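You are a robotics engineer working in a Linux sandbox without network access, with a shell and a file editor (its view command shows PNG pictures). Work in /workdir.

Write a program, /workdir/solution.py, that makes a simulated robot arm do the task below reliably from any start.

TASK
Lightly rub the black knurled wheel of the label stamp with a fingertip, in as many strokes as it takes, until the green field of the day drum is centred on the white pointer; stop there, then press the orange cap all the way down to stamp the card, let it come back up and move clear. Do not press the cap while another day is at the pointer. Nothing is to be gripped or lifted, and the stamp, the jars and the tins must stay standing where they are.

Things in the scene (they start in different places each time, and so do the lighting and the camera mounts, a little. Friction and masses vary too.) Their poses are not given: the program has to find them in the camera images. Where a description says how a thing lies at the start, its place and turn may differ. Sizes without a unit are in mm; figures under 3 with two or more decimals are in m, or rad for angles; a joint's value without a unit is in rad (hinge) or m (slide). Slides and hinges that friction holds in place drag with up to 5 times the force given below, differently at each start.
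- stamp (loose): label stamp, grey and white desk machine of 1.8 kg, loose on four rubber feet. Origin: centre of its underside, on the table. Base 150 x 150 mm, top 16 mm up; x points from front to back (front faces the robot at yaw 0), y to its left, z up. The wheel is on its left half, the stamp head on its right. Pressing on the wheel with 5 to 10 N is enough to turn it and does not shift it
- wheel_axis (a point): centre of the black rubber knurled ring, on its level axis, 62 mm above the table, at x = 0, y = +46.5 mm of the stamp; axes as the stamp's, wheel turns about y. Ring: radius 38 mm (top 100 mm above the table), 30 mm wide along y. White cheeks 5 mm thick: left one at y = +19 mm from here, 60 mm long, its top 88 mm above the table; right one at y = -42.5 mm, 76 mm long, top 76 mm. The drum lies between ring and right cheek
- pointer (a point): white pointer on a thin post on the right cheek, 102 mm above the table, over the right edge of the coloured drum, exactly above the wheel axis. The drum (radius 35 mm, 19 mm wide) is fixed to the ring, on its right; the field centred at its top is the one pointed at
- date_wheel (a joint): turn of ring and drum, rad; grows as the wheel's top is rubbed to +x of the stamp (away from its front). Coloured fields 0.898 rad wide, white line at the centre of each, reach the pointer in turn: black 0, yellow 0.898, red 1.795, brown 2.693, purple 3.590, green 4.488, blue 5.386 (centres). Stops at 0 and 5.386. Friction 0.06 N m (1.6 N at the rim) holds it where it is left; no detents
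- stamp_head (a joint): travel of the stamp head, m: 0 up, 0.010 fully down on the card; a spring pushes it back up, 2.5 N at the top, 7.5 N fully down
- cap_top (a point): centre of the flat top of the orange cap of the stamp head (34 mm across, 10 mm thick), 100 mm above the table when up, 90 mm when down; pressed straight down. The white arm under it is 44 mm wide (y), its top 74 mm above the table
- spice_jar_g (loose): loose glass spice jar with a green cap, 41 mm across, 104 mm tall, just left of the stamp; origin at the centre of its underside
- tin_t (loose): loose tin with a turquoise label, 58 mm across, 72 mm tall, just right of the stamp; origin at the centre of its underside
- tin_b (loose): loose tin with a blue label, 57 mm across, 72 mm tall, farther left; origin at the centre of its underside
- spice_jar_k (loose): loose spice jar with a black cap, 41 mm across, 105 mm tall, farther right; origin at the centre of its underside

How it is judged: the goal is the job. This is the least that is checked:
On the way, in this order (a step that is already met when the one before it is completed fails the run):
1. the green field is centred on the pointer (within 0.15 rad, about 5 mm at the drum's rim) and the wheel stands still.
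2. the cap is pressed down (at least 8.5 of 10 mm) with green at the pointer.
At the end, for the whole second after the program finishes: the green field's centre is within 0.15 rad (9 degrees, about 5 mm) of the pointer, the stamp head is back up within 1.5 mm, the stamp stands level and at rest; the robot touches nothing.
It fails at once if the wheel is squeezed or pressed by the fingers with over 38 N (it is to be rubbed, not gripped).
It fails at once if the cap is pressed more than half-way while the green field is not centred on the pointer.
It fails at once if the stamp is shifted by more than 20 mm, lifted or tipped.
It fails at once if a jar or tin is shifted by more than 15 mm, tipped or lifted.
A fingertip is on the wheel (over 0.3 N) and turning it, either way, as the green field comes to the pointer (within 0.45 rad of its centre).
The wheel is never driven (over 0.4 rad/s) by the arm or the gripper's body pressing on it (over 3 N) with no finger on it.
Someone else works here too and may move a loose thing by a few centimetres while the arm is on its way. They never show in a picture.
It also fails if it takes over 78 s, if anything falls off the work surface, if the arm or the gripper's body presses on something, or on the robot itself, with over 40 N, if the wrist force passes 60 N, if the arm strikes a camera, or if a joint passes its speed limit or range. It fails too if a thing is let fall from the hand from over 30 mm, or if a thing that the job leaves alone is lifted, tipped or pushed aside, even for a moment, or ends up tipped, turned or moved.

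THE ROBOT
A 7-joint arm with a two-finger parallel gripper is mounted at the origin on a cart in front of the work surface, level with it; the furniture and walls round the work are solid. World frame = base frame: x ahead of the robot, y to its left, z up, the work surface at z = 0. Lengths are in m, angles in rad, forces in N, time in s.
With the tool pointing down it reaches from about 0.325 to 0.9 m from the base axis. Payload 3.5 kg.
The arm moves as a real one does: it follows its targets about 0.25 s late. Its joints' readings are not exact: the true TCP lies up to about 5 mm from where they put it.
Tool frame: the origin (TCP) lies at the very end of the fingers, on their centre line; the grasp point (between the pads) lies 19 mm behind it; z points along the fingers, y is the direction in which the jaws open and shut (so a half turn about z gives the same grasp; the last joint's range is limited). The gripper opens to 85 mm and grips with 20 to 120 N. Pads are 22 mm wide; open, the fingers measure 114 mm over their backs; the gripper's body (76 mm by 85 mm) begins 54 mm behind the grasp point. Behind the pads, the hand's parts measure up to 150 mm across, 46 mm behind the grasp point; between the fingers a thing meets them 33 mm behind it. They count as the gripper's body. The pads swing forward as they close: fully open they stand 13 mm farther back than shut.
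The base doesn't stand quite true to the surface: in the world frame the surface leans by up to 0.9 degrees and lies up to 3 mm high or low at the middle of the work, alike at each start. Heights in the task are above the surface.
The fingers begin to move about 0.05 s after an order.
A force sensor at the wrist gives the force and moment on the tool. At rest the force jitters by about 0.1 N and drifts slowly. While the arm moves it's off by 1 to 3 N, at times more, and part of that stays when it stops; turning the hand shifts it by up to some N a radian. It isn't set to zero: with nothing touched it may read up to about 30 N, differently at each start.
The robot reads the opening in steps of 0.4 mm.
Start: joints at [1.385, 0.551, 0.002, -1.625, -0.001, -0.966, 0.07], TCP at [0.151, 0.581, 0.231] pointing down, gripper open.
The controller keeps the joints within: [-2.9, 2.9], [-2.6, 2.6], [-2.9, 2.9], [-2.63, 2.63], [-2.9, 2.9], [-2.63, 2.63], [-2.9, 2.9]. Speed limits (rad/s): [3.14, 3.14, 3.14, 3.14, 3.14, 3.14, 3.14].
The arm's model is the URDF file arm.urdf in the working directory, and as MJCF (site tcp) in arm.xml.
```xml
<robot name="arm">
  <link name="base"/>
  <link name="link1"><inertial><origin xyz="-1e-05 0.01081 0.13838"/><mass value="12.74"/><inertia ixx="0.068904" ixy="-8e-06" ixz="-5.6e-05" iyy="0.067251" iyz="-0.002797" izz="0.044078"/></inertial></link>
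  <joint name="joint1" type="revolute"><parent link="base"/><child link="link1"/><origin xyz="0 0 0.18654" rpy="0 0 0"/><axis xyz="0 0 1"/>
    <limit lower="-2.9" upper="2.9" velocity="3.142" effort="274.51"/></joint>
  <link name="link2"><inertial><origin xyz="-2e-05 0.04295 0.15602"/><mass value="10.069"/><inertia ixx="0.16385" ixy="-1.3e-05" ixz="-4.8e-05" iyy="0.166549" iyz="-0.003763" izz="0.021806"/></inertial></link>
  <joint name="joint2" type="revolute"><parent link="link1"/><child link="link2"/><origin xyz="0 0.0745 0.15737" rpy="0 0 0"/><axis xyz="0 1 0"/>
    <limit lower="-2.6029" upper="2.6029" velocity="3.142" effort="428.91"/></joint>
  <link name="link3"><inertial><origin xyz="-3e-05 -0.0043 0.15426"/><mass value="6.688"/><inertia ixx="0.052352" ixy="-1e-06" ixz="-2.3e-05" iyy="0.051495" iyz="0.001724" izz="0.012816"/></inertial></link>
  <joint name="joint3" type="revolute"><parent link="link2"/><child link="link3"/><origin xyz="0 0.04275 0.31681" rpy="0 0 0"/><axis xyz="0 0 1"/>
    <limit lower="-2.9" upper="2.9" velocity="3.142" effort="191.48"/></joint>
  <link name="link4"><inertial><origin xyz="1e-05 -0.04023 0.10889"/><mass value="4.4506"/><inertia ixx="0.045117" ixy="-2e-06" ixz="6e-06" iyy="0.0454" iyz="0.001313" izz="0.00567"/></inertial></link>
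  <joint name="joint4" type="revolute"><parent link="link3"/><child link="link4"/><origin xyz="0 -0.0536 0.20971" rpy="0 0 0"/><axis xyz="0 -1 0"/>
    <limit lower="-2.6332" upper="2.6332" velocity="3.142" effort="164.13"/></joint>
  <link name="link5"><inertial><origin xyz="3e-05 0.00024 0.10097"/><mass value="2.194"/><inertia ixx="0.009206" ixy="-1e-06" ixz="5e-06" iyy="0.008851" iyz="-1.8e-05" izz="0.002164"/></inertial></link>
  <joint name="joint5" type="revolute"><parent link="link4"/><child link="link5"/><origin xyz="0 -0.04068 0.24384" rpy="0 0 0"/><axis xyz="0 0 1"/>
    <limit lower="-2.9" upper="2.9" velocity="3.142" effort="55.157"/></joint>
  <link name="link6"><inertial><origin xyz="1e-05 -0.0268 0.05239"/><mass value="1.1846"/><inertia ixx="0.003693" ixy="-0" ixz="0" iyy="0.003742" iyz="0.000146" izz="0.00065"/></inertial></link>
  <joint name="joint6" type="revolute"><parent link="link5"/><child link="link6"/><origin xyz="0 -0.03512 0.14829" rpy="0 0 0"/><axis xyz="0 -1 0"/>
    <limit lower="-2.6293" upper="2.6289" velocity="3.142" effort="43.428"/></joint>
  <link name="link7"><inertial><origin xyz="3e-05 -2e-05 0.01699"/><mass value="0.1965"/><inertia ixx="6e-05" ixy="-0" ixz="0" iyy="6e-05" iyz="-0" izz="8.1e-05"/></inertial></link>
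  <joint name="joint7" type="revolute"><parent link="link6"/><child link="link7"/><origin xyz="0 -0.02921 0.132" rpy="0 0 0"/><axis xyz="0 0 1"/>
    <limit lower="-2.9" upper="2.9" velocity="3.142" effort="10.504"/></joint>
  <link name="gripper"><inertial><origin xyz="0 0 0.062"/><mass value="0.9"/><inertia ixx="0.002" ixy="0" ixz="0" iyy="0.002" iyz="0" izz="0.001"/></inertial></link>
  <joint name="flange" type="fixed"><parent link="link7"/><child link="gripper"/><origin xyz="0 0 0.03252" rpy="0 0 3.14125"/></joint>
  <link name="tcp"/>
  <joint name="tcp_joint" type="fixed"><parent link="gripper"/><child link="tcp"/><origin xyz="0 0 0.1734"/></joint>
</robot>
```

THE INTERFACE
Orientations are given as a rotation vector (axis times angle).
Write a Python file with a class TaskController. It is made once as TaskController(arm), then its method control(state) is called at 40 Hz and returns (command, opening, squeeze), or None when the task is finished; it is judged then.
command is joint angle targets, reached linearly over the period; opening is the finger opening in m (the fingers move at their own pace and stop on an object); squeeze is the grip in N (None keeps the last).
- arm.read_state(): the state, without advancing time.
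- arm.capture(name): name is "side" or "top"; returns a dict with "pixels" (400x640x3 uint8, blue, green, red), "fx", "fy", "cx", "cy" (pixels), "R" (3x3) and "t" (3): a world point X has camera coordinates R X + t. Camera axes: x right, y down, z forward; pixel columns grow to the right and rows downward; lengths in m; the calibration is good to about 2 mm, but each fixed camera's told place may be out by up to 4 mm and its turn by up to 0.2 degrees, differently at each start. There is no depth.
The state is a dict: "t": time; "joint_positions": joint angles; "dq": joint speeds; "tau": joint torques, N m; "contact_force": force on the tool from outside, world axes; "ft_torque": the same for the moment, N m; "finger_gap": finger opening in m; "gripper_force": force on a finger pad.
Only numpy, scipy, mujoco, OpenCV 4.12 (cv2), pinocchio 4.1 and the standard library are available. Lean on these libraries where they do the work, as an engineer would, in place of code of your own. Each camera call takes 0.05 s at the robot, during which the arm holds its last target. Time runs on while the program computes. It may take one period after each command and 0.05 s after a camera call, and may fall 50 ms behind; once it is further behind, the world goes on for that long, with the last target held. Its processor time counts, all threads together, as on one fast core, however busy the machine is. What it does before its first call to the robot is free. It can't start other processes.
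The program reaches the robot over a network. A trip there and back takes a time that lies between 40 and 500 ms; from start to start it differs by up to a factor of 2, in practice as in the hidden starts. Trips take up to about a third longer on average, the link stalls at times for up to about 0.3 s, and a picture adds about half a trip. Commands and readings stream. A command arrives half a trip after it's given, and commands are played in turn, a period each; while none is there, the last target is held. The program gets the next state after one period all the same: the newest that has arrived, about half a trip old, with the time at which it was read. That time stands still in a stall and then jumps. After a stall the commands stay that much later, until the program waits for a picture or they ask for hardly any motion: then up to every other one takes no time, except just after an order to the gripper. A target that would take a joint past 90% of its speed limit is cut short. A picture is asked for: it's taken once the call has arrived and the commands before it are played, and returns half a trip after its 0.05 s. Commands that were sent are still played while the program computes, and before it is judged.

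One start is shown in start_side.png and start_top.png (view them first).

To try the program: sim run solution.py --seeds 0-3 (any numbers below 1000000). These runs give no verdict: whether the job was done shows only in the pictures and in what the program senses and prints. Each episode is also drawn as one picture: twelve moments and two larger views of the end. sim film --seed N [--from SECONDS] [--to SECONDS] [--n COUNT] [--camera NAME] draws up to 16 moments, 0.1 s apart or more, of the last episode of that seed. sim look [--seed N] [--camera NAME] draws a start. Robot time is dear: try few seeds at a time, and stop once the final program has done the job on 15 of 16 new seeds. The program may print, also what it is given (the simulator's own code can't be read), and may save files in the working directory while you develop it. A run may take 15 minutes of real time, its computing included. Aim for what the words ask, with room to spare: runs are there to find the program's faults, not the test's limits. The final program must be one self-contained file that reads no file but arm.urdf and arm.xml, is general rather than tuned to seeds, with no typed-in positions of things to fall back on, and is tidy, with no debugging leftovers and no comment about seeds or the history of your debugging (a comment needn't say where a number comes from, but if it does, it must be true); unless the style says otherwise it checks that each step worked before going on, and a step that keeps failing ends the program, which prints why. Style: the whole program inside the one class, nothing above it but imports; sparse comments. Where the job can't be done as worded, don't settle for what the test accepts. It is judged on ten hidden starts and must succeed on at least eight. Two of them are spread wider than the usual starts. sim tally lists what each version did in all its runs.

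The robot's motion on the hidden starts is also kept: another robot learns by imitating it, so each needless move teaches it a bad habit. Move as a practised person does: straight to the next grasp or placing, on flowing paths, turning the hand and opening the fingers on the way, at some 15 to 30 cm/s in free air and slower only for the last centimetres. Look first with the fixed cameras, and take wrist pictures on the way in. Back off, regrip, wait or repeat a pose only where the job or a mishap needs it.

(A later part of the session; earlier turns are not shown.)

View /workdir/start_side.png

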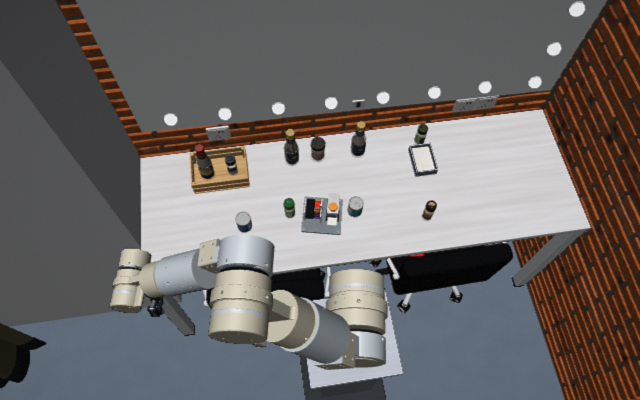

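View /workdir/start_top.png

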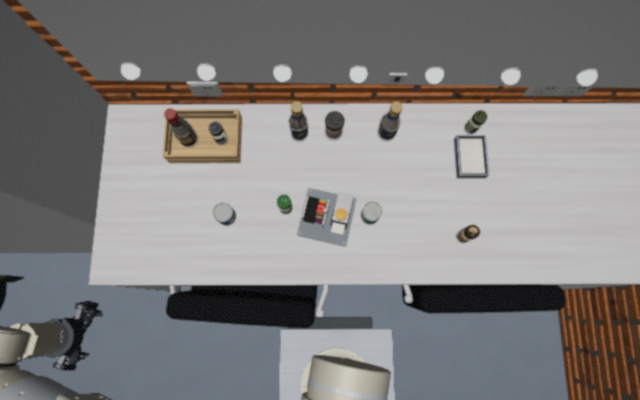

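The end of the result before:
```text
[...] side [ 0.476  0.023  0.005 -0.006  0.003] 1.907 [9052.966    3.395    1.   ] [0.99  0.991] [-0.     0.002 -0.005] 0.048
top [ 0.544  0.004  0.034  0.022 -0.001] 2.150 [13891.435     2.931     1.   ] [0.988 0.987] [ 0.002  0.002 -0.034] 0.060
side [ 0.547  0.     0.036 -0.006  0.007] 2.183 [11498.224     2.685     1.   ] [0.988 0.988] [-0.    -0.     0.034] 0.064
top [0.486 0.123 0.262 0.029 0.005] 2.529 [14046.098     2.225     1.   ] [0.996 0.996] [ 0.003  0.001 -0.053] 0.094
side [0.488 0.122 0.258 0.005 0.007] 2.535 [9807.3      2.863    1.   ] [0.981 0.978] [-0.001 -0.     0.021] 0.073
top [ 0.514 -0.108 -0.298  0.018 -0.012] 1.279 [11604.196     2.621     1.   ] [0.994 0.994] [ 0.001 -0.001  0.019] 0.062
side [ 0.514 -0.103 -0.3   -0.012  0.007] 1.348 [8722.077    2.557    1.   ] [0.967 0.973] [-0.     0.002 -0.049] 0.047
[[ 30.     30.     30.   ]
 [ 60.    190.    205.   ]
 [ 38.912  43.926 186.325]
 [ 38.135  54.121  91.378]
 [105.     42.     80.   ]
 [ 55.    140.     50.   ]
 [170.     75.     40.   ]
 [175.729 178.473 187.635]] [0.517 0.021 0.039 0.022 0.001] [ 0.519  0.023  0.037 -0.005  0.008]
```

```bash
cd /workdir; cat > dev/geo.py <<'E'
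import sys,glob,pickle,time,numpy as np,cv2
sys.path.insert(0,'.');from solution import *
np.set_printoptions(precision=3,suppress=True,linewidth=170)
q0=np.array([1.385,0.551,0.002,-1.625,-0.001,-0.966,0.07])
class A:
    def read_state(s):return dict(t=0,joint_positions=q0,contact_force=np.zeros(3))
c=TaskController(A())
G=dict(lx=0,ly=0,dz=0,capx=0,capy=-40,capr=16.5,arm0=-21,arm1=64,armw=22,armz=55,card0=-42,cardw=18,anv0=-25,anvw=25,anv1=24,anvz=20,blk0=-15,blkw=20,blkz=32,base=74.5,basez=4,r0=31.5,r1=61,rr=37.5,d0=10,col0=40,ch=2.5)
def build(g):
    def box(side, top, x, y, z):
        k = np.array([[a, b, c] for c in z for a in x for b in y]) / 1000
        return [(side, k), (top, k[4:])]
    circle = [(np.cos(a), np.sin(a)) for a in np.linspace(0, 2 * np.pi, 24, endpoint=False)]
    def roller(colour, radius, y):
        return [(colour, np.array([[radius * c, b , 62 + radius * s] for c, s in circle for b in y])/1000)]
    cap = np.array([[g['capx']+g['capr']*c,g['capy']+g['capr']*s,z] for c, s in circle for z in (90,100)])/1000
    w=lambda k:(g['capy']-g[k],g['capy']+g[k]);b=(-g['base'],g['base'])
    head = (box(1, 2, b,b, (g['basez'], 16)) + box(3, 3, (g['anv0'],g['anv1']), w('anvw'), (16, g['anvz']))
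            + box(4, 4, (g['card0'], 10), w('cardw'), (19, 20)) + box(3, 3, (g['blk0'], 15), w('blkw'), (g['blkz'], 55))
            + box(5, 5, (g['col0'], g['arm1']), w('armw'), (16, 74)) + box(5, 6, (g['arm0'], g['arm1']), w('armw'), (g['armz'], 74)) + [(7, cap)])
    h=g['ch']
    wheel = [box(5, 6, (-38, 38), (4-h, 4+h), (16, 76)), roller(9, 35, (g['d0'], 31)),roller(8, g['rr'], (g['r0'], g['r1'])), box(5, 6, (-30, 30), (65.5-h, 65.5+h), (16, 88))]
    up=lambda P:[(l,X+[0,0,g['dz']/1000]) for l,X in P]
    c.parts = {True: up(sum(wheel, head)), False: up(sum(wheel[::-1], head))}
D=[]
for f in sorted(glob.glob('dev/cap*.pkl')):
    d=pickle.load(open(f,'rb'))
    for n in('top','side'):D.append([d[n],n,c._observe(n,d[n])[0],c._arm_mask(d[n],np.zeros(3))])
K=list(G)
for rnd in range(9):
    H=np.eye(len(K))*500.;b=np.zeros(len(K));tot=0;ims=[]
    for x in D:
        cam,n,v,hid=x;build(G);v[3:]=G['lx']*.01,G['ly']*.01;v,C=c._refine(cam,v,hid,c.BLUR[n],3);x[2]=v
        m=c._project(cam,v,np.array([[0,0,.03]]))[0].astype(int)-40;I=cam['pixels'][m[1]:m[1]+80,m[0]:m[0]+80].reshape(-1,3)
        fl=bool(((-cam['R'].T@cam['t'])[:2]-v[:2])@[-np.sin(v[2]),np.cos(v[2])]>.03)
        def dr(g,dv=0):
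            build(g);w=v+dv;w[3:]=g['lx']*.01,g['ly']*.01;return c._render(cam,w,m,(80,80),fl,c.BLUR[n])
        A_=dr(G);r=I-A_@C;W=np.repeat((A_[:,9]<.1)/(1+(r**2).sum(1)/40**2),3);tot+=W@r.ravel()**2
        ims.append(np.hstack([I.reshape(80,80,3),(128+2*r).clip(0,255).reshape(80,80,3)]).astype(np.uint8))
        J=np.stack([((dr({**G,k:G[k]+1})-dr({**G,k:G[k]-1}))@C).ravel()/2 for k in K],1)
        P=np.stack([((dr(G,s)-dr(G,-s))@C).ravel()/2 for s in np.diag([.001,.001,.015,0,0])[:3]],1)
        J=J-P@np.linalg.solve(P.T*W@P,P.T*W@J);H+=J.T*W@J;b+=J.T*W@r.ravel()
    for k,d in zip(K,np.linalg.solve(H,b)):G[k]+=np.clip(1.5*d,-4,4)
    if rnd%2==0:print(int(tot),{k:round(float(v),1) for k,v in G.items()})
cv2.imwrite('dev/z.png',cv2.resize(np.vstack([np.hstack(ims[i:i+2]) for i in (2,6,8)]),None,fx=5,fy=5,interpolation=cv2.INTER_CUBIC))
build(G)
for cam,n,v,hid in D:
    a=c._read_drum(cam,v,hid,c._refine(cam,v,hid,c.BLUR[n],3)[1]);w,C=c._refine(cam,v,hid,c.BLUR[n],5);print(n,'%.3f %.3f'%(a,c._read_drum(cam,w,hid,C)),w[3:])
E
OMP_NUM_THREADS=1 python dev/geo.py
```

View /workdir/dev/z.png

```text
24405232 {'lx': 1.0, 'ly': 0.4, 'dz': -1.0, 'capx': -0.5, 'capy': -39.9, 'capr': 15.6, 'arm0': -18.1, 'arm1': 64.3, 'armw': 21.6, 'armz': 51.5, 'card0': -41.2, 'cardw': 17.9, 'anv0': -24.0, 'anvw': 24.9, 'anv1': 24.4, 'anvz': 21.4, 'blk0': -14.6, 'blkw': 18.1, 'blkz': 31.6, 'base': 74.2, 'basez': 5.7, 'r0': 32.1, 'r1': 60.1, 'rr': 37.1, 'd0': 8.3, 'col0': 42.3, 'ch': 2.1}
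22403223 {'lx': 2.1, 'ly': 0.6, 'dz': -2.2, 'capx': -0.7, 'capy': -40.0, 'capr': 15.6, 'arm0': -16.0, 'arm1': 64.9, 'armw': 21.5, 'armz': 51.3, 'card0': -41.0, 'cardw': 17.9, 'anv0': -23.4, 'anvw': 24.9, 'anv1': 24.6, 'anvz': 22.1, 'blk0': -15.3, 'blkw': 17.4, 'blkz': 33.8, 'base': 74.1, 'basez': 7.6, 'r0': 32.2, 'r1': 59.9, 'rr': 37.0, 'd0': 7.1, 'col0': 43.9, 'ch': 1.9}
23272552 {'lx': 2.6, 'ly': 0.6, 'dz': -2.9, 'capx': -0.9, 'capy': -40.1, 'capr': 15.6, 'arm0': -16.1, 'arm1': 64.6, 'armw': 21.4, 'armz': 54.2, 'card0': -40.9, 'cardw': 17.8, 'anv0': -23.3, 'anvw': 25.0, 'anv1': 24.7, 'anvz': 22.4, 'blk0': -15.6, 'blkw': 17.2, 'blkz': 34.6, 'base': 74.2, 'basez': 8.4, 'r0': 32.1, 'r1': 60.0, 'rr': 36.9, 'd0': 6.5, 'col0': 43.3, 'ch': 2.0}
23626053 {'lx': 2.9, 'ly': 0.6, 'dz': -3.2, 'capx': -1.2, 'capy': -40.1, 'capr': 15.6, 'arm0': -16.2, 'arm1': 64.3, 'armw': 21.4, 'armz': 56.5, 'card0': -40.9, 'cardw': 17.7, 'anv0': -23.3, 'anvw': 25.1, 'anv1': 24.6, 'anvz': 22.8, 'blk0': -15.6, 'blkw': 17.2, 'blkz': 34.6, 'base': 74.2, 'basez': 8.8, 'r0': 32.1, 'r1': 60.1, 'rr': 36.9, 'd0': 6.6, 'col0': 43.2, 'ch': 2.0}
23801342 {'lx': 2.9, 'ly': 0.6, 'dz': -3.5, 'capx': -1.1, 'capy': -40.1, 'capr': 15.6, 'arm0': -16.2, 'arm1': 64.6, 'armw': 21.4, 'armz': 58.2, 'card0': -40.8, 'cardw': 17.7, 'anv0': -23.3, 'anvw': 25.2, 'anv1': 24.9, 'anvz': 22.9, 'blk0': -15.6, 'blkw': 17.2, 'blkz': 34.7, 'base': 74.2, 'basez': 8.9, 'r0': 32.1, 'r1': 60.1, 'rr': 36.9, 'd0': 6.6, 'col0': 43.0, 'ch': 2.0}
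top 1.962 1.962 [0.033 0.004]
side 1.968 1.958 [0.03  0.003]
top 1.322 1.322 [0.029 0.005]
side 1.339 1.359 [0.025 0.006]
top 1.219 1.219 [0.033 0.002]
side 1.212 1.212 [0.029 0.005]
top 2.627 2.627 [0.035 0.008]
side 2.627 2.627 [0.031 0.01 ]
top 2.209 2.219 [0.028 0.002]
side 2.204 2.204 [0.023 0.009]
top 0.846 0.836 [0.033 0.004]
side 0.807 0.807 [0.026 0.011]
top 1.490 1.489 [0.027 0.008]
side 1.443 1.473 [0.018 0.011]
top 0.899 0.889 [0.03  0.014]
side 0.876 0.876 [0.022 0.011]
top 1.854 1.834 [0.035 0.003]
side 1.847 1.847 [0.029 0.006]
top 2.119 2.109 [0.033 0.005]
side 2.113 2.113 [0.025 0.005]
top 2.509 2.499 [0.035 0.01 ]
side 2.465 2.465 [0.025 0.01 ]
top 1.259 1.229 [ 0.03  -0.009]
side 1.258 1.258 [ 0.028 -0.001]
```

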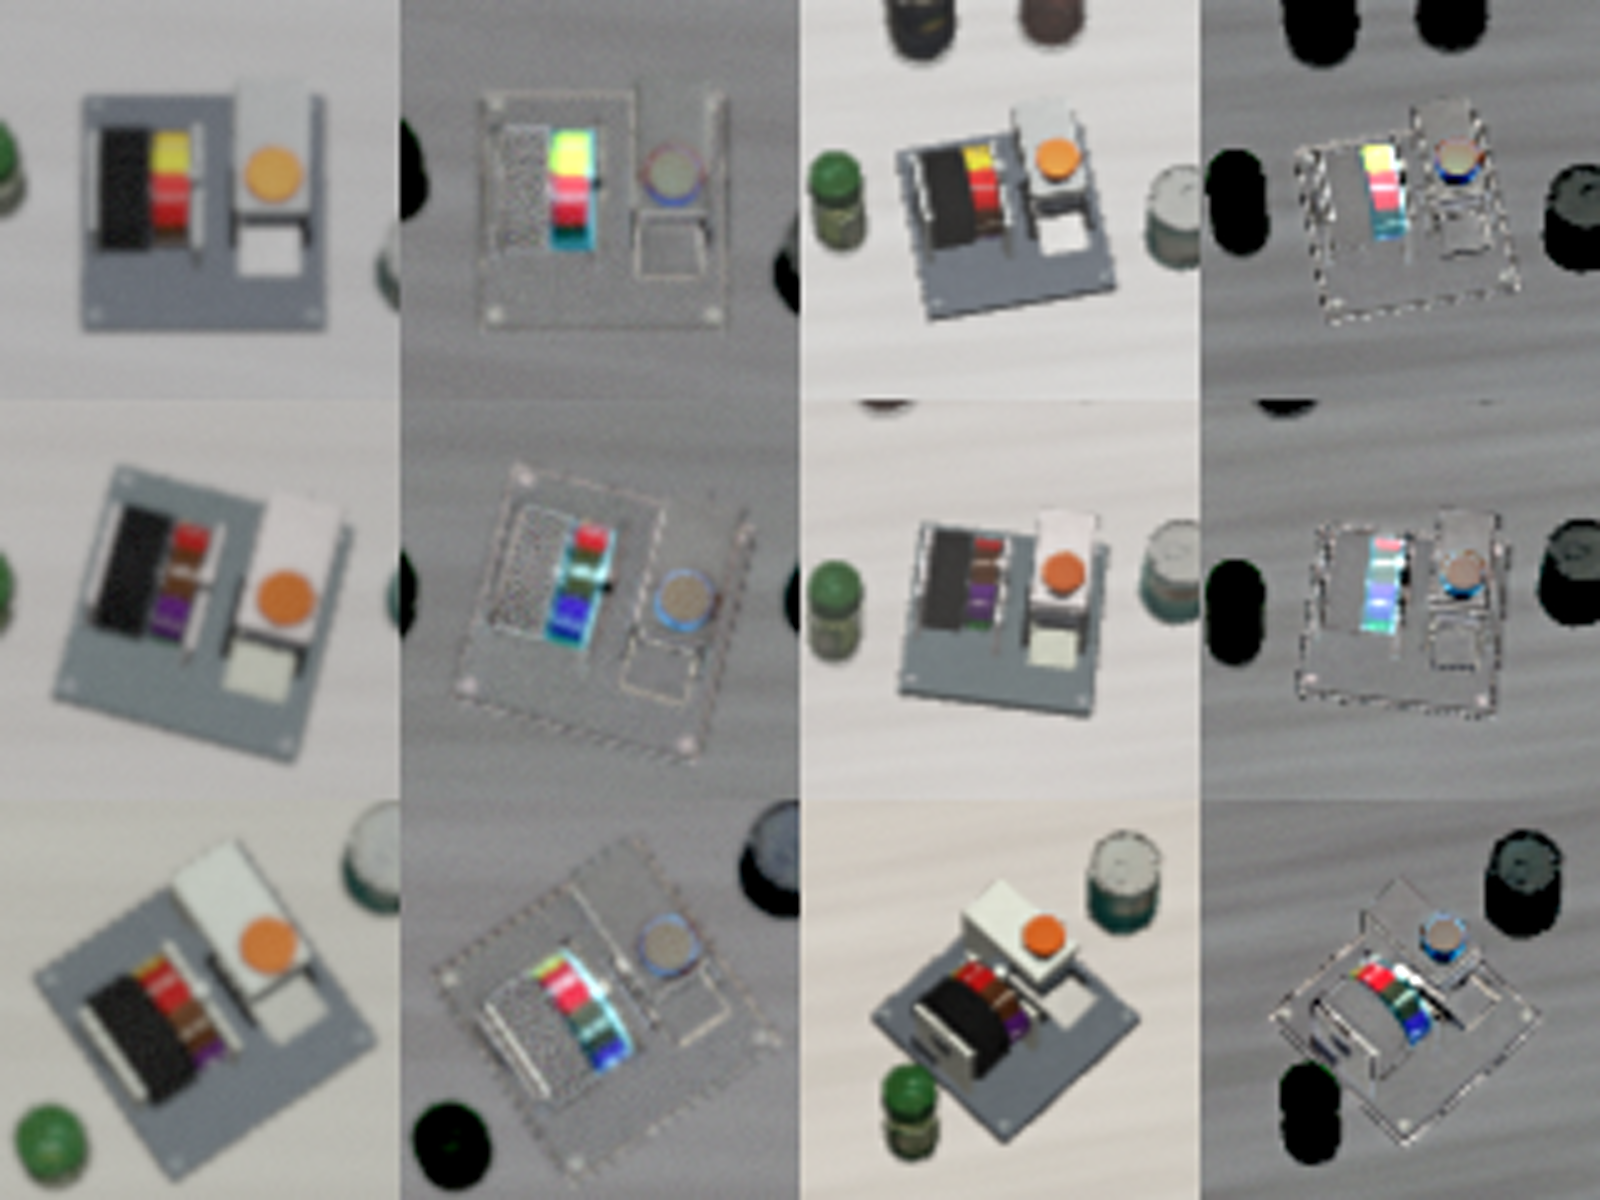

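```bash
cd /workdir; python - <<'E'
s=open('dev/geo.py').read().split("K=list(G)")[0]
s+='''
G.update(capr=15.7,arm0=-17,arm1=65,armw=21.5,armz=54,card0=-41,anv0=-24,anvz=22,blkw=17.5,blkz=34,base=74.2,basez=7,r0=32,r1=60.3,rr=37,d0=9,col0=43,ch=2)
build(G);out=[];acc={'top':[],'side':[]}
for cam,n,v,hid in D:
    v,C=c._refine(cam,v,hid,c.BLUR[n],5);a=c._read_drum(cam,v,hid,C);row=[a,v[3]]
    for lean in(0,.015):
        w=v.copy();w[0]+=(w[3]-lean)*.062;w[3]=lean
        m=np.ones_like(hid);bx=np.array([[x,y,z] for x in(-.048,.048) for y in(.035,.057) for z in(.055,.07)])
        cv2.fillConvexPoly(m,cv2.convexHull(c._project(cam,w,bx).round().astype(np.int32)),0)
        w,_=c._refine(cam,w,m,c.BLUR[n],1);row.append(c._read_drum(cam,w,hid,C)-a)
    print(n,np.array(row));out.append(row)
    X,Y=np.meshgrid(np.linspace(.02,-.02,161),np.linspace(.025,-.015,161),indexing='ij')
    uv=c._project(cam,v,np.c_[X.ravel(),Y.ravel(),0*X.ravel()+.102]).T[::-1]
    acc[n].append(np.stack([map_coordinates(cam['pixels'][...,k],uv,float,3).reshape(161,161) for k in range(3)],-1))
print(np.mean(out[::2],0),np.mean(out[1::2],0))
im=np.hstack([cv2.resize(np.mean(acc[n],0).clip(0,255).astype(np.uint8),None,fx=4,fy=4) for n in acc]);im[322,::6]=(255,0,0)
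cv2.imwrite('dev/z.png',im)
'''
open('dev/geo2.py','w').write(s)
E
OMP_NUM_THREADS=1 python dev/geo2.py
```

View /workdir/dev/z.png

```text
top [ 2.002  0.025  0.019 -0.   ]
side [2.039 0.013 0.02  0.   ]
top [1.353 0.037 0.038 0.019]
side [1.41 0.01 0.03 0.02]
top [1.249 0.028 0.039 0.029]
side [1.282 0.014 0.02  0.   ]
top [ 2.657  0.025 -0.001 -0.001]
side [2.697 0.012 0.03  0.01 ]
top [ 2.249  0.021 -0.001 -0.01 ]
side [ 2.254  0.015  0.01  -0.01 ]
top [ 0.896  0.025  0.009 -0.001]
side [0.887 0.006 0.02  0.   ]
top [ 1.51   0.019  0.019 -0.   ]
side [1.523 0.009 0.01  0.   ]
top [0.949 0.022 0.009 0.01 ]
side [ 0.956  0.005 -0.    -0.02 ]
top [ 1.874  0.032  0.029 -0.001]
side [ 1.907  0.014 -0.     0.   ]
top [2.15  0.025 0.029 0.009]
side [2.164 0.013 0.03  0.   ]
top [2.53  0.032 0.039 0.019]
side [ 2.535  0.015 -0.    -0.   ]
top [ 1.289  0.021  0.009 -0.01 ]
side [1.328 0.011 0.02  0.   ]
[1.726 0.026 0.02  0.005] [1.749 0.011 0.016 0.   ]
```

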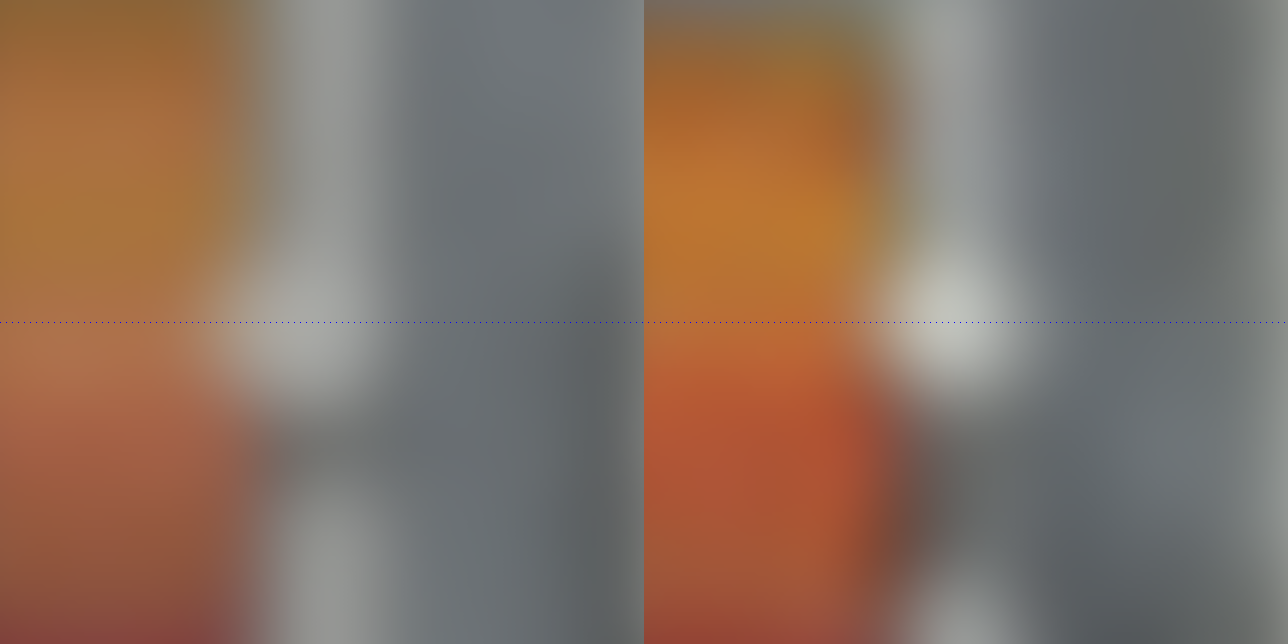

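```bash
cd /workdir; python - <<'E'
s=open('solution.py').read()
a=s.index("        cap = np.array([self.CAP + [0.0165");b=s.index("        # Convex parts in drawing")
s=s[:a]+'''        # Sizes as they appear when drawn; the head's were measured in camera pictures.
        cap = np.array([self.CAP + [0.0157 * c, 0.0157 * s, z] for c, s in circle for z in (-0.01, 0)])
        head = (box(1, 2, (-74.2, 74.2), (-74.2, 74.2), (7, 16)) + box(3, 3, (-24, 24), (-65, -15), (16, 22))
                + box(4, 4, (-41, 10), (-58, -22), (19, 20)) + box(3, 3, (-15, 15), (-57.5, -22.5), (34, 55))
                + box(5, 5, (43, 65), (-61.5, -18.5), (16, 74)) + box(5, 6, (-17, 65), (-61.5, -18.5), (54, 74))
                + [(7, cap)])
        wheel = [box(5, 6, (-38, 38), (2, 6), (16, 76)), roller(9, self.DRUM, (9, 31)),
                 roller(8, self.RING - 0.001, (32, 60.3)), box(5, 6, (-30, 30), (63.5, 67.5), (16, 88))]
'''+s[b:]
a=s.index("        if known is not None:\n            unmoved");b=s.index("        if view is None or self._likeness")
s=s[:a]+'''        if known is None:
            view, _ = self._refine(camera, view, hidden, self.BLUR[name], 5)
            view[3:] = view[3:].clip(-self.TABLE_LEAN, self.TABLE_LEAN)
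        elif np.linalg.norm((view - known)[:3] * [1, 1, 0.03]) < 0.006:
            view = known
        else:
            view[3:] = known[3:]
        view, colours = self._refine(camera, view, hidden, self.BLUR[name], 3)
'''+s[b:]
s=s.replace("if view is None or self._likeness","if colours is None or self._likeness").replace("        if min(shape) < 20:\n            return None, None","        if min(shape) < 20:\n            return view, None")
s=s.replace("    AIM, ACCEPT = 0.05, 0.075\n","    AIM, ACCEPT = 0.05, 0.075\n    TABLE_LEAN = 0.016\n")
open('solution.py','w').write(s)
E
cat > dev/wrap.txt <<'E'

import pickle, inspect
Base=TaskController
class TaskController(Base):
    def __init__(s,arm):
        s.log=[];s.caps=[];super().__init__(arm);s.key='%04d'%(abs(s.bias[0])*1000%10000);s.last=''
    def _observe(s,name,cam):
        s.quality=(0,0,0,0)
        v,a=super()._observe(name,cam);s.caps.append((name,cam,s.q.copy(),v,a,s.quality,dict(s.view_error),s.views.get(name)))
        print('t%.1f'%s.state['t'],name,None if v is None else np.round(v,4),a and round(a,3),'q %.0f %.1f %.2f'%s.quality[:3],'c',np.round((s.centre-s.AXIS[::2])*1e3,1),'drag %.1f trim %.1f al %.1f'%(s.drag,s.trim*1e3,s.along*1e3))
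        return v,a
    def control(s,st):
        r=super().control(st)
        if r is None:
            for n in('top','side'):
                if FINAL:s._observe(n,s.arm.capture(n))
            print('key',s.key);pickle.dump((s.log,s.caps),open('/workdir/dev/log_%s.pkl'%s.key,'wb'));return r
        g=s.steps;names=[]
        while g is not None:names.append(g.gi_code.co_name);g=g.gi_yieldfrom
        tip,F=s._sense(False)
        s.log.append(dict(st,tag=names,cmd=s.target.copy(),q=s.q.copy(),tip=tip,F=F,origin=s.origin,axes=s.axes,centre=s.centre.copy(),rim=s._on_rim(tip),crim=s._on_rim(s.target),trim=s.trim))
        return r
FINAL=False
E
cat > dev/go.sh <<'E'
cd /workdir; cat solution.py dev/wrap.txt > dev/w.py; sim run dev/w.py --seeds $1 | grep -v -e printed: -e drawn
E
cat > dev/show.py <<'E'
import pickle,numpy as np,cv2,sys,glob,os
sys.path.insert(0,'dev');from pl import plot
f='dev/log_%s.pkl'%sys.argv[1] if len(sys.argv)>1 else max(glob.glob('dev/log_*'),key=os.path.getmtime)
log,caps=pickle.load(open(f,'rb'));log=[l for l in log if l['t']>3]
g=lambda k:np.array([l[k] for l in log]);t=g('t');o,A=log[-1]['origin'],log[-1]['axes']
F=g('F')@A;n=np.array([l['rim'][2] for l in log]);N=(F[:,::2]*n).sum(1);T=F[:,0]*n[:,1]-F[:,2]*n[:,0]
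c=(g('cmd')-o)@A*1e3;m=(g('tip')-o)@A*1e3
plot([('N T Fy Fz',np.c_[N,T,F[:,1],F[:,2]]),('along',[[l['crim'][0]*1e3,l['rim'][0]*1e3] for l in log]),('gap',np.clip([[l['crim'][1]*1e3,l['rim'][1]*1e3,l['trim']*1e3] for l in log],-5,12)),('centre',(g('centre')-[0,.062])*1e3),('z',np.c_[c[:,2],m[:,2]].clip(80,125))],t,'dev/p.png')
r=[]
for name,cam,q,v,a,*_ in caps:
    p=cam['R']@(o+A@[0,.02,.08])+cam['t'];u=int(cam['fx']*p[0]/p[2]+cam['cx']);w=int(cam['fy']*p[1]/p[2]+cam['cy']);r.append(cam['pixels'][w-40:w+40,u-45:u+45])
while len(r)%4:r.append(r[0]*0)
cv2.imwrite('dev/z.png',cv2.resize(np.vstack([np.hstack(r[i:i+4]) for i in range(0,len(r),4)]),None,fx=4,fy=4,interpolation=cv2.INTER_CUBIC))
E
sh dev/go.sh 0; python dev/show.py
```

View /workdir/dev/p.png

View /workdir/dev/z.png

```text
seed 0: ran (24.26 s, 0.06 s of it while the program computed)
  peaks (forces smoothed over 0.04 s; joint_speed as a share of its limit): {'wrist_N': 25.23, 'joint_speed': 0.16}
    t0.0 side [0.4949 0.0765 0.2283 0.008  0.0111] 0.946 q 8699 4.4 1.00 c [0. 0.] drag 3.0 trim 0.0 al 0.0
    t0.0 top [0.5049 0.0714 0.2265 0.016  0.0096] 0.959 q 11130 3.9 1.00 c [0. 0.] drag 3.0 trim 0.0 al 0.0
    t3.2 top [0.5048 0.0715 0.2267 0.016  0.0096] 0.959 q 12966 3.6 1.00 c [0. 0.] drag 3.0 trim 0.0 al 0.0
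    t8.9 top [0.505  0.0715 0.2244 0.016  0.0096] 2.269 q 7312 3.5 1.00 c [-0.5 -3.7] drag 4.5 trim 0.0 al 29.2
    t12.8 top [0.505  0.0716 0.2254 0.016  0.0096] 3.489 q 9318 2.4 1.00 c [-0.6 -3.7] drag 3.8 trim -0.3 al 27.6
    t16.4 top [0.505  0.0716 0.2252 0.016  0.0096] 4.559 q 8240 3.1 1.00 c [-0.7 -3.8] drag 3.3 trim -0.2 al 24.8
    t18.4 top [0.5049 0.0715 0.2271 0.016  0.0096] 4.529 q 8096 3.1 1.00 c [-0.7 -3.7] drag 3.3 trim -0.2 al -0.8
    t19.0 top [0.5049 0.0715 0.2267 0.016  0.0096] 4.519 q 8566 2.9 1.00 c [-0.7 -3.7] drag 3.3 trim -0.2 al -0.8
    Stamped with green +0.031 rad from the pointer.
    key 2202
1 run
```

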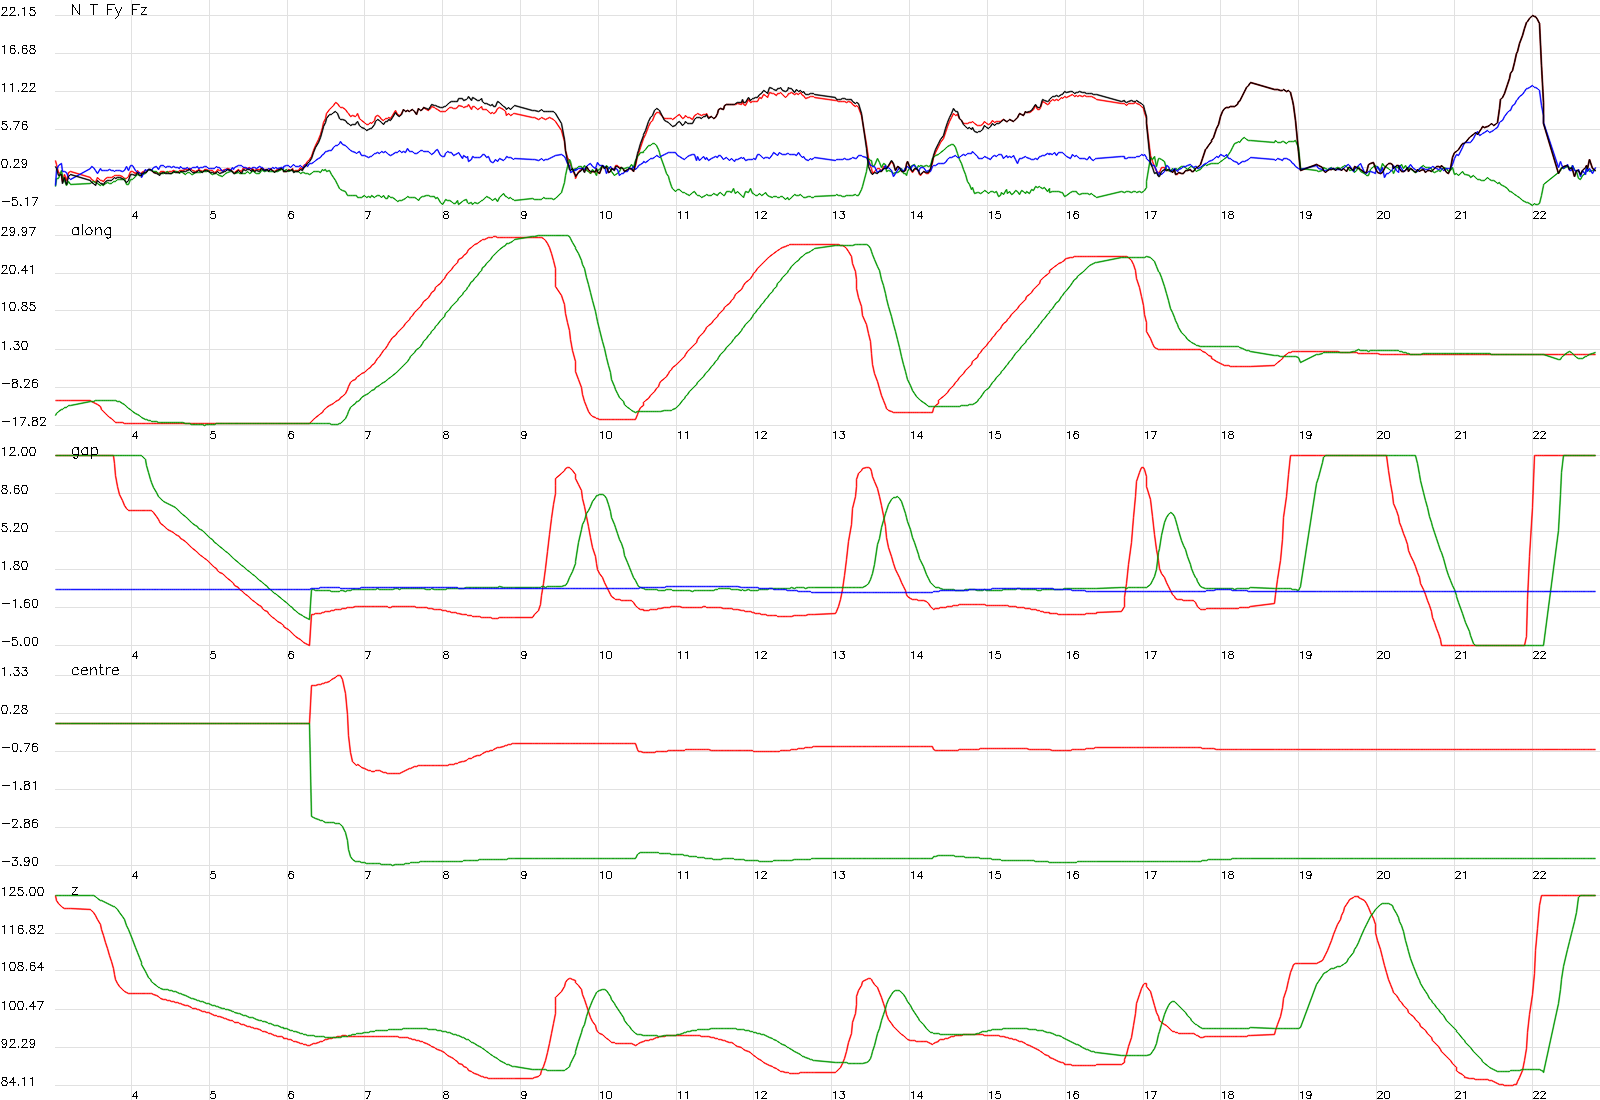

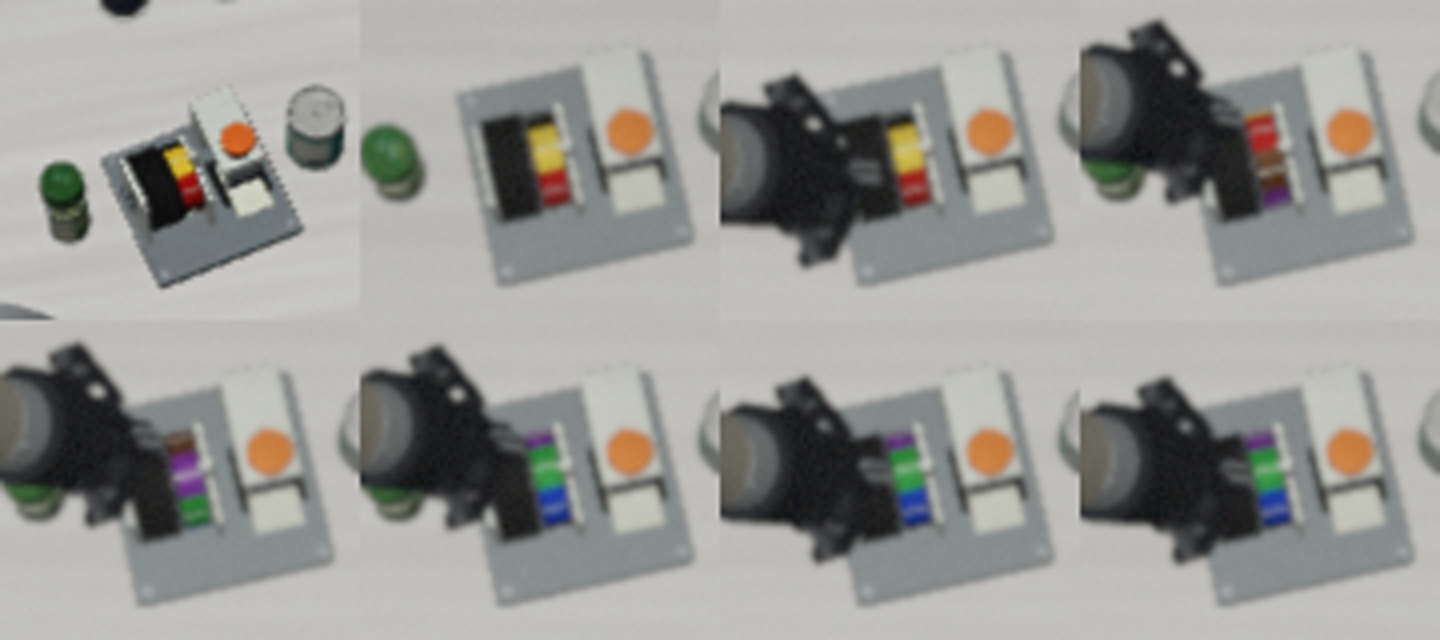

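```bash
cd /workdir; cat > dev/pr.py <<'E'
import pickle,numpy as np,sys,glob,os
np.set_printoptions(precision=1,suppress=True,linewidth=170)
f='dev/log_%s.pkl'%sys.argv[1] if len(sys.argv)>1 else max(glob.glob('dev/log_*'),key=os.path.getmtime)
log,caps=pickle.load(open(f,'rb'));o,A=log[-1]['origin'],log[-1]['axes']
i=[k for k,l in enumerate(log) if '_press' in l['tag']][0]
for l in log[i-10::3][:32]:print('%.2f'%l['t'],l['tag'][-1],(l['cmd']-o)@A*1e3,(l['tip']-o)@A*1e3,l['F']@A,l['ft_torque']@A*100)
for c in caps[-3:]:print(c[5][3])
print(caps[4][5][3])
E
python dev/pr.py
```

```text
20.07 _follow [ -0.7 -37.3 111.5] [  0.2   9.5 123.1] [ 0.8  0.2 -0.5] [ 62.2 -12.1  -1.1]
20.15 _follow [ -0.7 -39.4 106.9] [  0.1  -1.2 123.1] [ 0.  -0.7  0.8] [ 60.9 -11.8  -1.3]
20.23 _follow [ -0.7 -39.9 104. ] [  0.2 -11.7 122.1] [-0.7  0.5  0.1] [ 58.4 -11.9  -1.1]
20.30 _follow [ -0.7 -40.  102.3] [  0.  -21.  119.3] [0.4 0.6 0.1] [ 57.9 -12.6  -0.6]
20.38 _press [ -0.7 -40.  100.8] [ -0.4 -28.2 115.2] [ 0.4 -0.3 -0.2] [ 58.2 -11.2  -1.3]
20.44 _press [ -0.7 -40.   99.3] [ -0.7 -32.3 111.4] [0.  0.6 0.1] [ 58.8 -12.   -2.2]
20.52 _press [ -0.7 -40.   97.8] [ -0.9 -35.5 107.5] [-0.3 -0.4 -0.1] [ 60.1 -12.8  -0.4]
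20.60 _press [ -0.7 -40.   96.3] [ -0.7 -37.1 105. ] [ 0.5  0.1 -0.1] [ 60.7 -11.7  -2. ]
20.68 _press [ -0.7 -40.   94.8] [ -0.5 -38.1 102.8] [ 0.3  0.  -0.3] [ 60.7 -12.   -0.4]
20.75 _press [ -0.7 -40.   93.3] [ -0.5 -38.6 101.3] [-0.4  0.3  0.1] [ 60.3 -12.3  -1.1]
20.82 _press [ -0.7 -40.   91.8] [ -0.5 -39.   99.7] [-0.3  0.   0.3] [ 61.4 -11.2  -1.3]
20.90 _press [ -0.7 -40.   90.3] [ -0.5 -39.3  98.1] [ 0.   0.1 -0.5] [ 61.5 -11.1   0.1]
20.98 _press [ -0.7 -40.   88.8] [ -0.5 -39.6  96.7] [0.3 0.6 1.7] [ 60.3 -10.9  -2.6]
21.03 _press [ -0.7 -40.   87.3] [ -0.5 -39.5  95.6] [-0.7  2.1  2.5] [70.9 -1.2 -7.7]
21.13 _press [ -0.7 -40.   86. ] [ -0.5 -39.5  93.6] [-0.8  3.9  3.6] [ 91.1  10.8 -12.6]
21.19 _press [ -0.7 -40.   85.5] [ -0.6 -39.5  92.5] [-1.   3.9  4.5] [ 95.2  13.4 -14.1]
21.27 _press [ -0.7 -40.   85.4] [ -0.6 -39.5  90.9] [-1.2  4.9  5.2] [ 98.7  17.5 -15.7]
21.35 _press [ -0.7 -40.   85.3] [ -0.7 -39.5  89.5] [-1.6  4.9  5.9] [ 99.6  18.8 -16. ]
21.43 _press [ -0.7 -40.   85.3] [ -0.6 -39.4  88.3] [-1.2  5.5  6.1] [ 98.4  20.  -16.6]
21.50 _press [ -0.7 -40.   84.8] [ -0.7 -39.4  87.3] [-1.7  5.5  6.2] [ 97.8  21.9 -18.4]
21.57 _press [ -0.7 -40.   84.3] [ -0.7 -39.4  87. ] [-1.9  6.8  8.8] [ 94.2  27.  -21.4]
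21.65 _press [ -0.7 -40.   84.1] [ -0.7 -39.3  87. ] [-2.5  7.5 10.9] [ 89.5  39.7 -27.8]
21.73 _hold [ -0.7 -40.   84.1] [ -0.8 -39.3  87.1] [-3.2  8.5 13.7] [ 87.6  53.4 -32.9]
21.80 _follow [ -0.7 -40.   84.3] [ -0.8 -39.3  87.2] [-3.8  9.8 16.6] [ 82.6  67.  -40. ]
21.88 _follow [ -0.7 -39.9  87.2] [ -0.8 -39.2  87.3] [-4.6 10.6 19.2] [ 76.7  76.3 -45.3]
21.94 _follow [ -0.7 -39.3  95.4] [ -0.8 -39.2  87.4] [-4.9 11.6 21.3] [ 73.4  83.8 -48.6]
22.02 _follow [ -0.7 -37.  108.2] [ -0.8 -39.2  87.5] [-5.  11.8 22. ] [ 70.2  84.9 -51.3]
22.09 _follow [ -0.7 -33.2 122.7] [ -0.8 -39.2  87.4] [-4.9 11.3 20.9] [ 72.8  83.9 -48.9]
22.15 _follow [ -0.7 -28.5 136.9] [ -0.7 -39.4  86.9] [-2.2  6.7  6.5] [114.1  32.8 -22.7]
22.15 _follow [ -0.7 -23.4 150.6] [ -0.7 -39.4  86.9] [-2.2  6.7  6.5] [114.1  32.8 -22.7]
22.15 _follow [ -0.7 -19.  161.1] [ -0.7 -39.4  86.9] [-2.2  6.7  6.5] [114.1  32.8 -22.7]
22.38 _follow [ -0.7 -16.6 166.6] [ -1.6 -37.8 106.8] [0.2 0.6 0.1] [ 61.1 -12.   -2.4]
[[ 41.8  33.8  35.7]
 [ 60.  190.  205. ]
 [ 42.   45.  185. ]
 [ 42.   60.   95. ]
 [116.5  53.8  88. ]
 [ 67.6 141.   50.9]
 [173.1  64.2  32.5]
 [180.3 175.8 189.7]]
[[ 30.   30.   30. ]
 [ 60.  190.  205. ]
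 [ 42.   45.  185. ]
 [ 42.   60.   95. ]
 [115.   43.8  87.8]
 [ 62.6 140.   49.7]
 [165.5  58.9  28.5]
 [184.7 175.1 189.7]]
[[ 30.   30.   30. ]
 [ 60.  190.  205. ]
 [ 42.   45.  185. ]
 [ 42.   60.   95. ]
 [118.   45.8  89.2]
 [ 65.  140.8  49.6]
 [167.8  62.3  31.8]
 [183.6 177.8 190.1]]
[[ 30.   30.   30. ]
 [ 60.  190.  205. ]
 [ 42.   45.  185. ]
 [ 43.6  50.5  84.7]
 [136.6  55.5 109.3]
 [ 56.1 127.9  42.3]
 [170.   75.   40. ]
 [196.8 214.2 203.6]]
```

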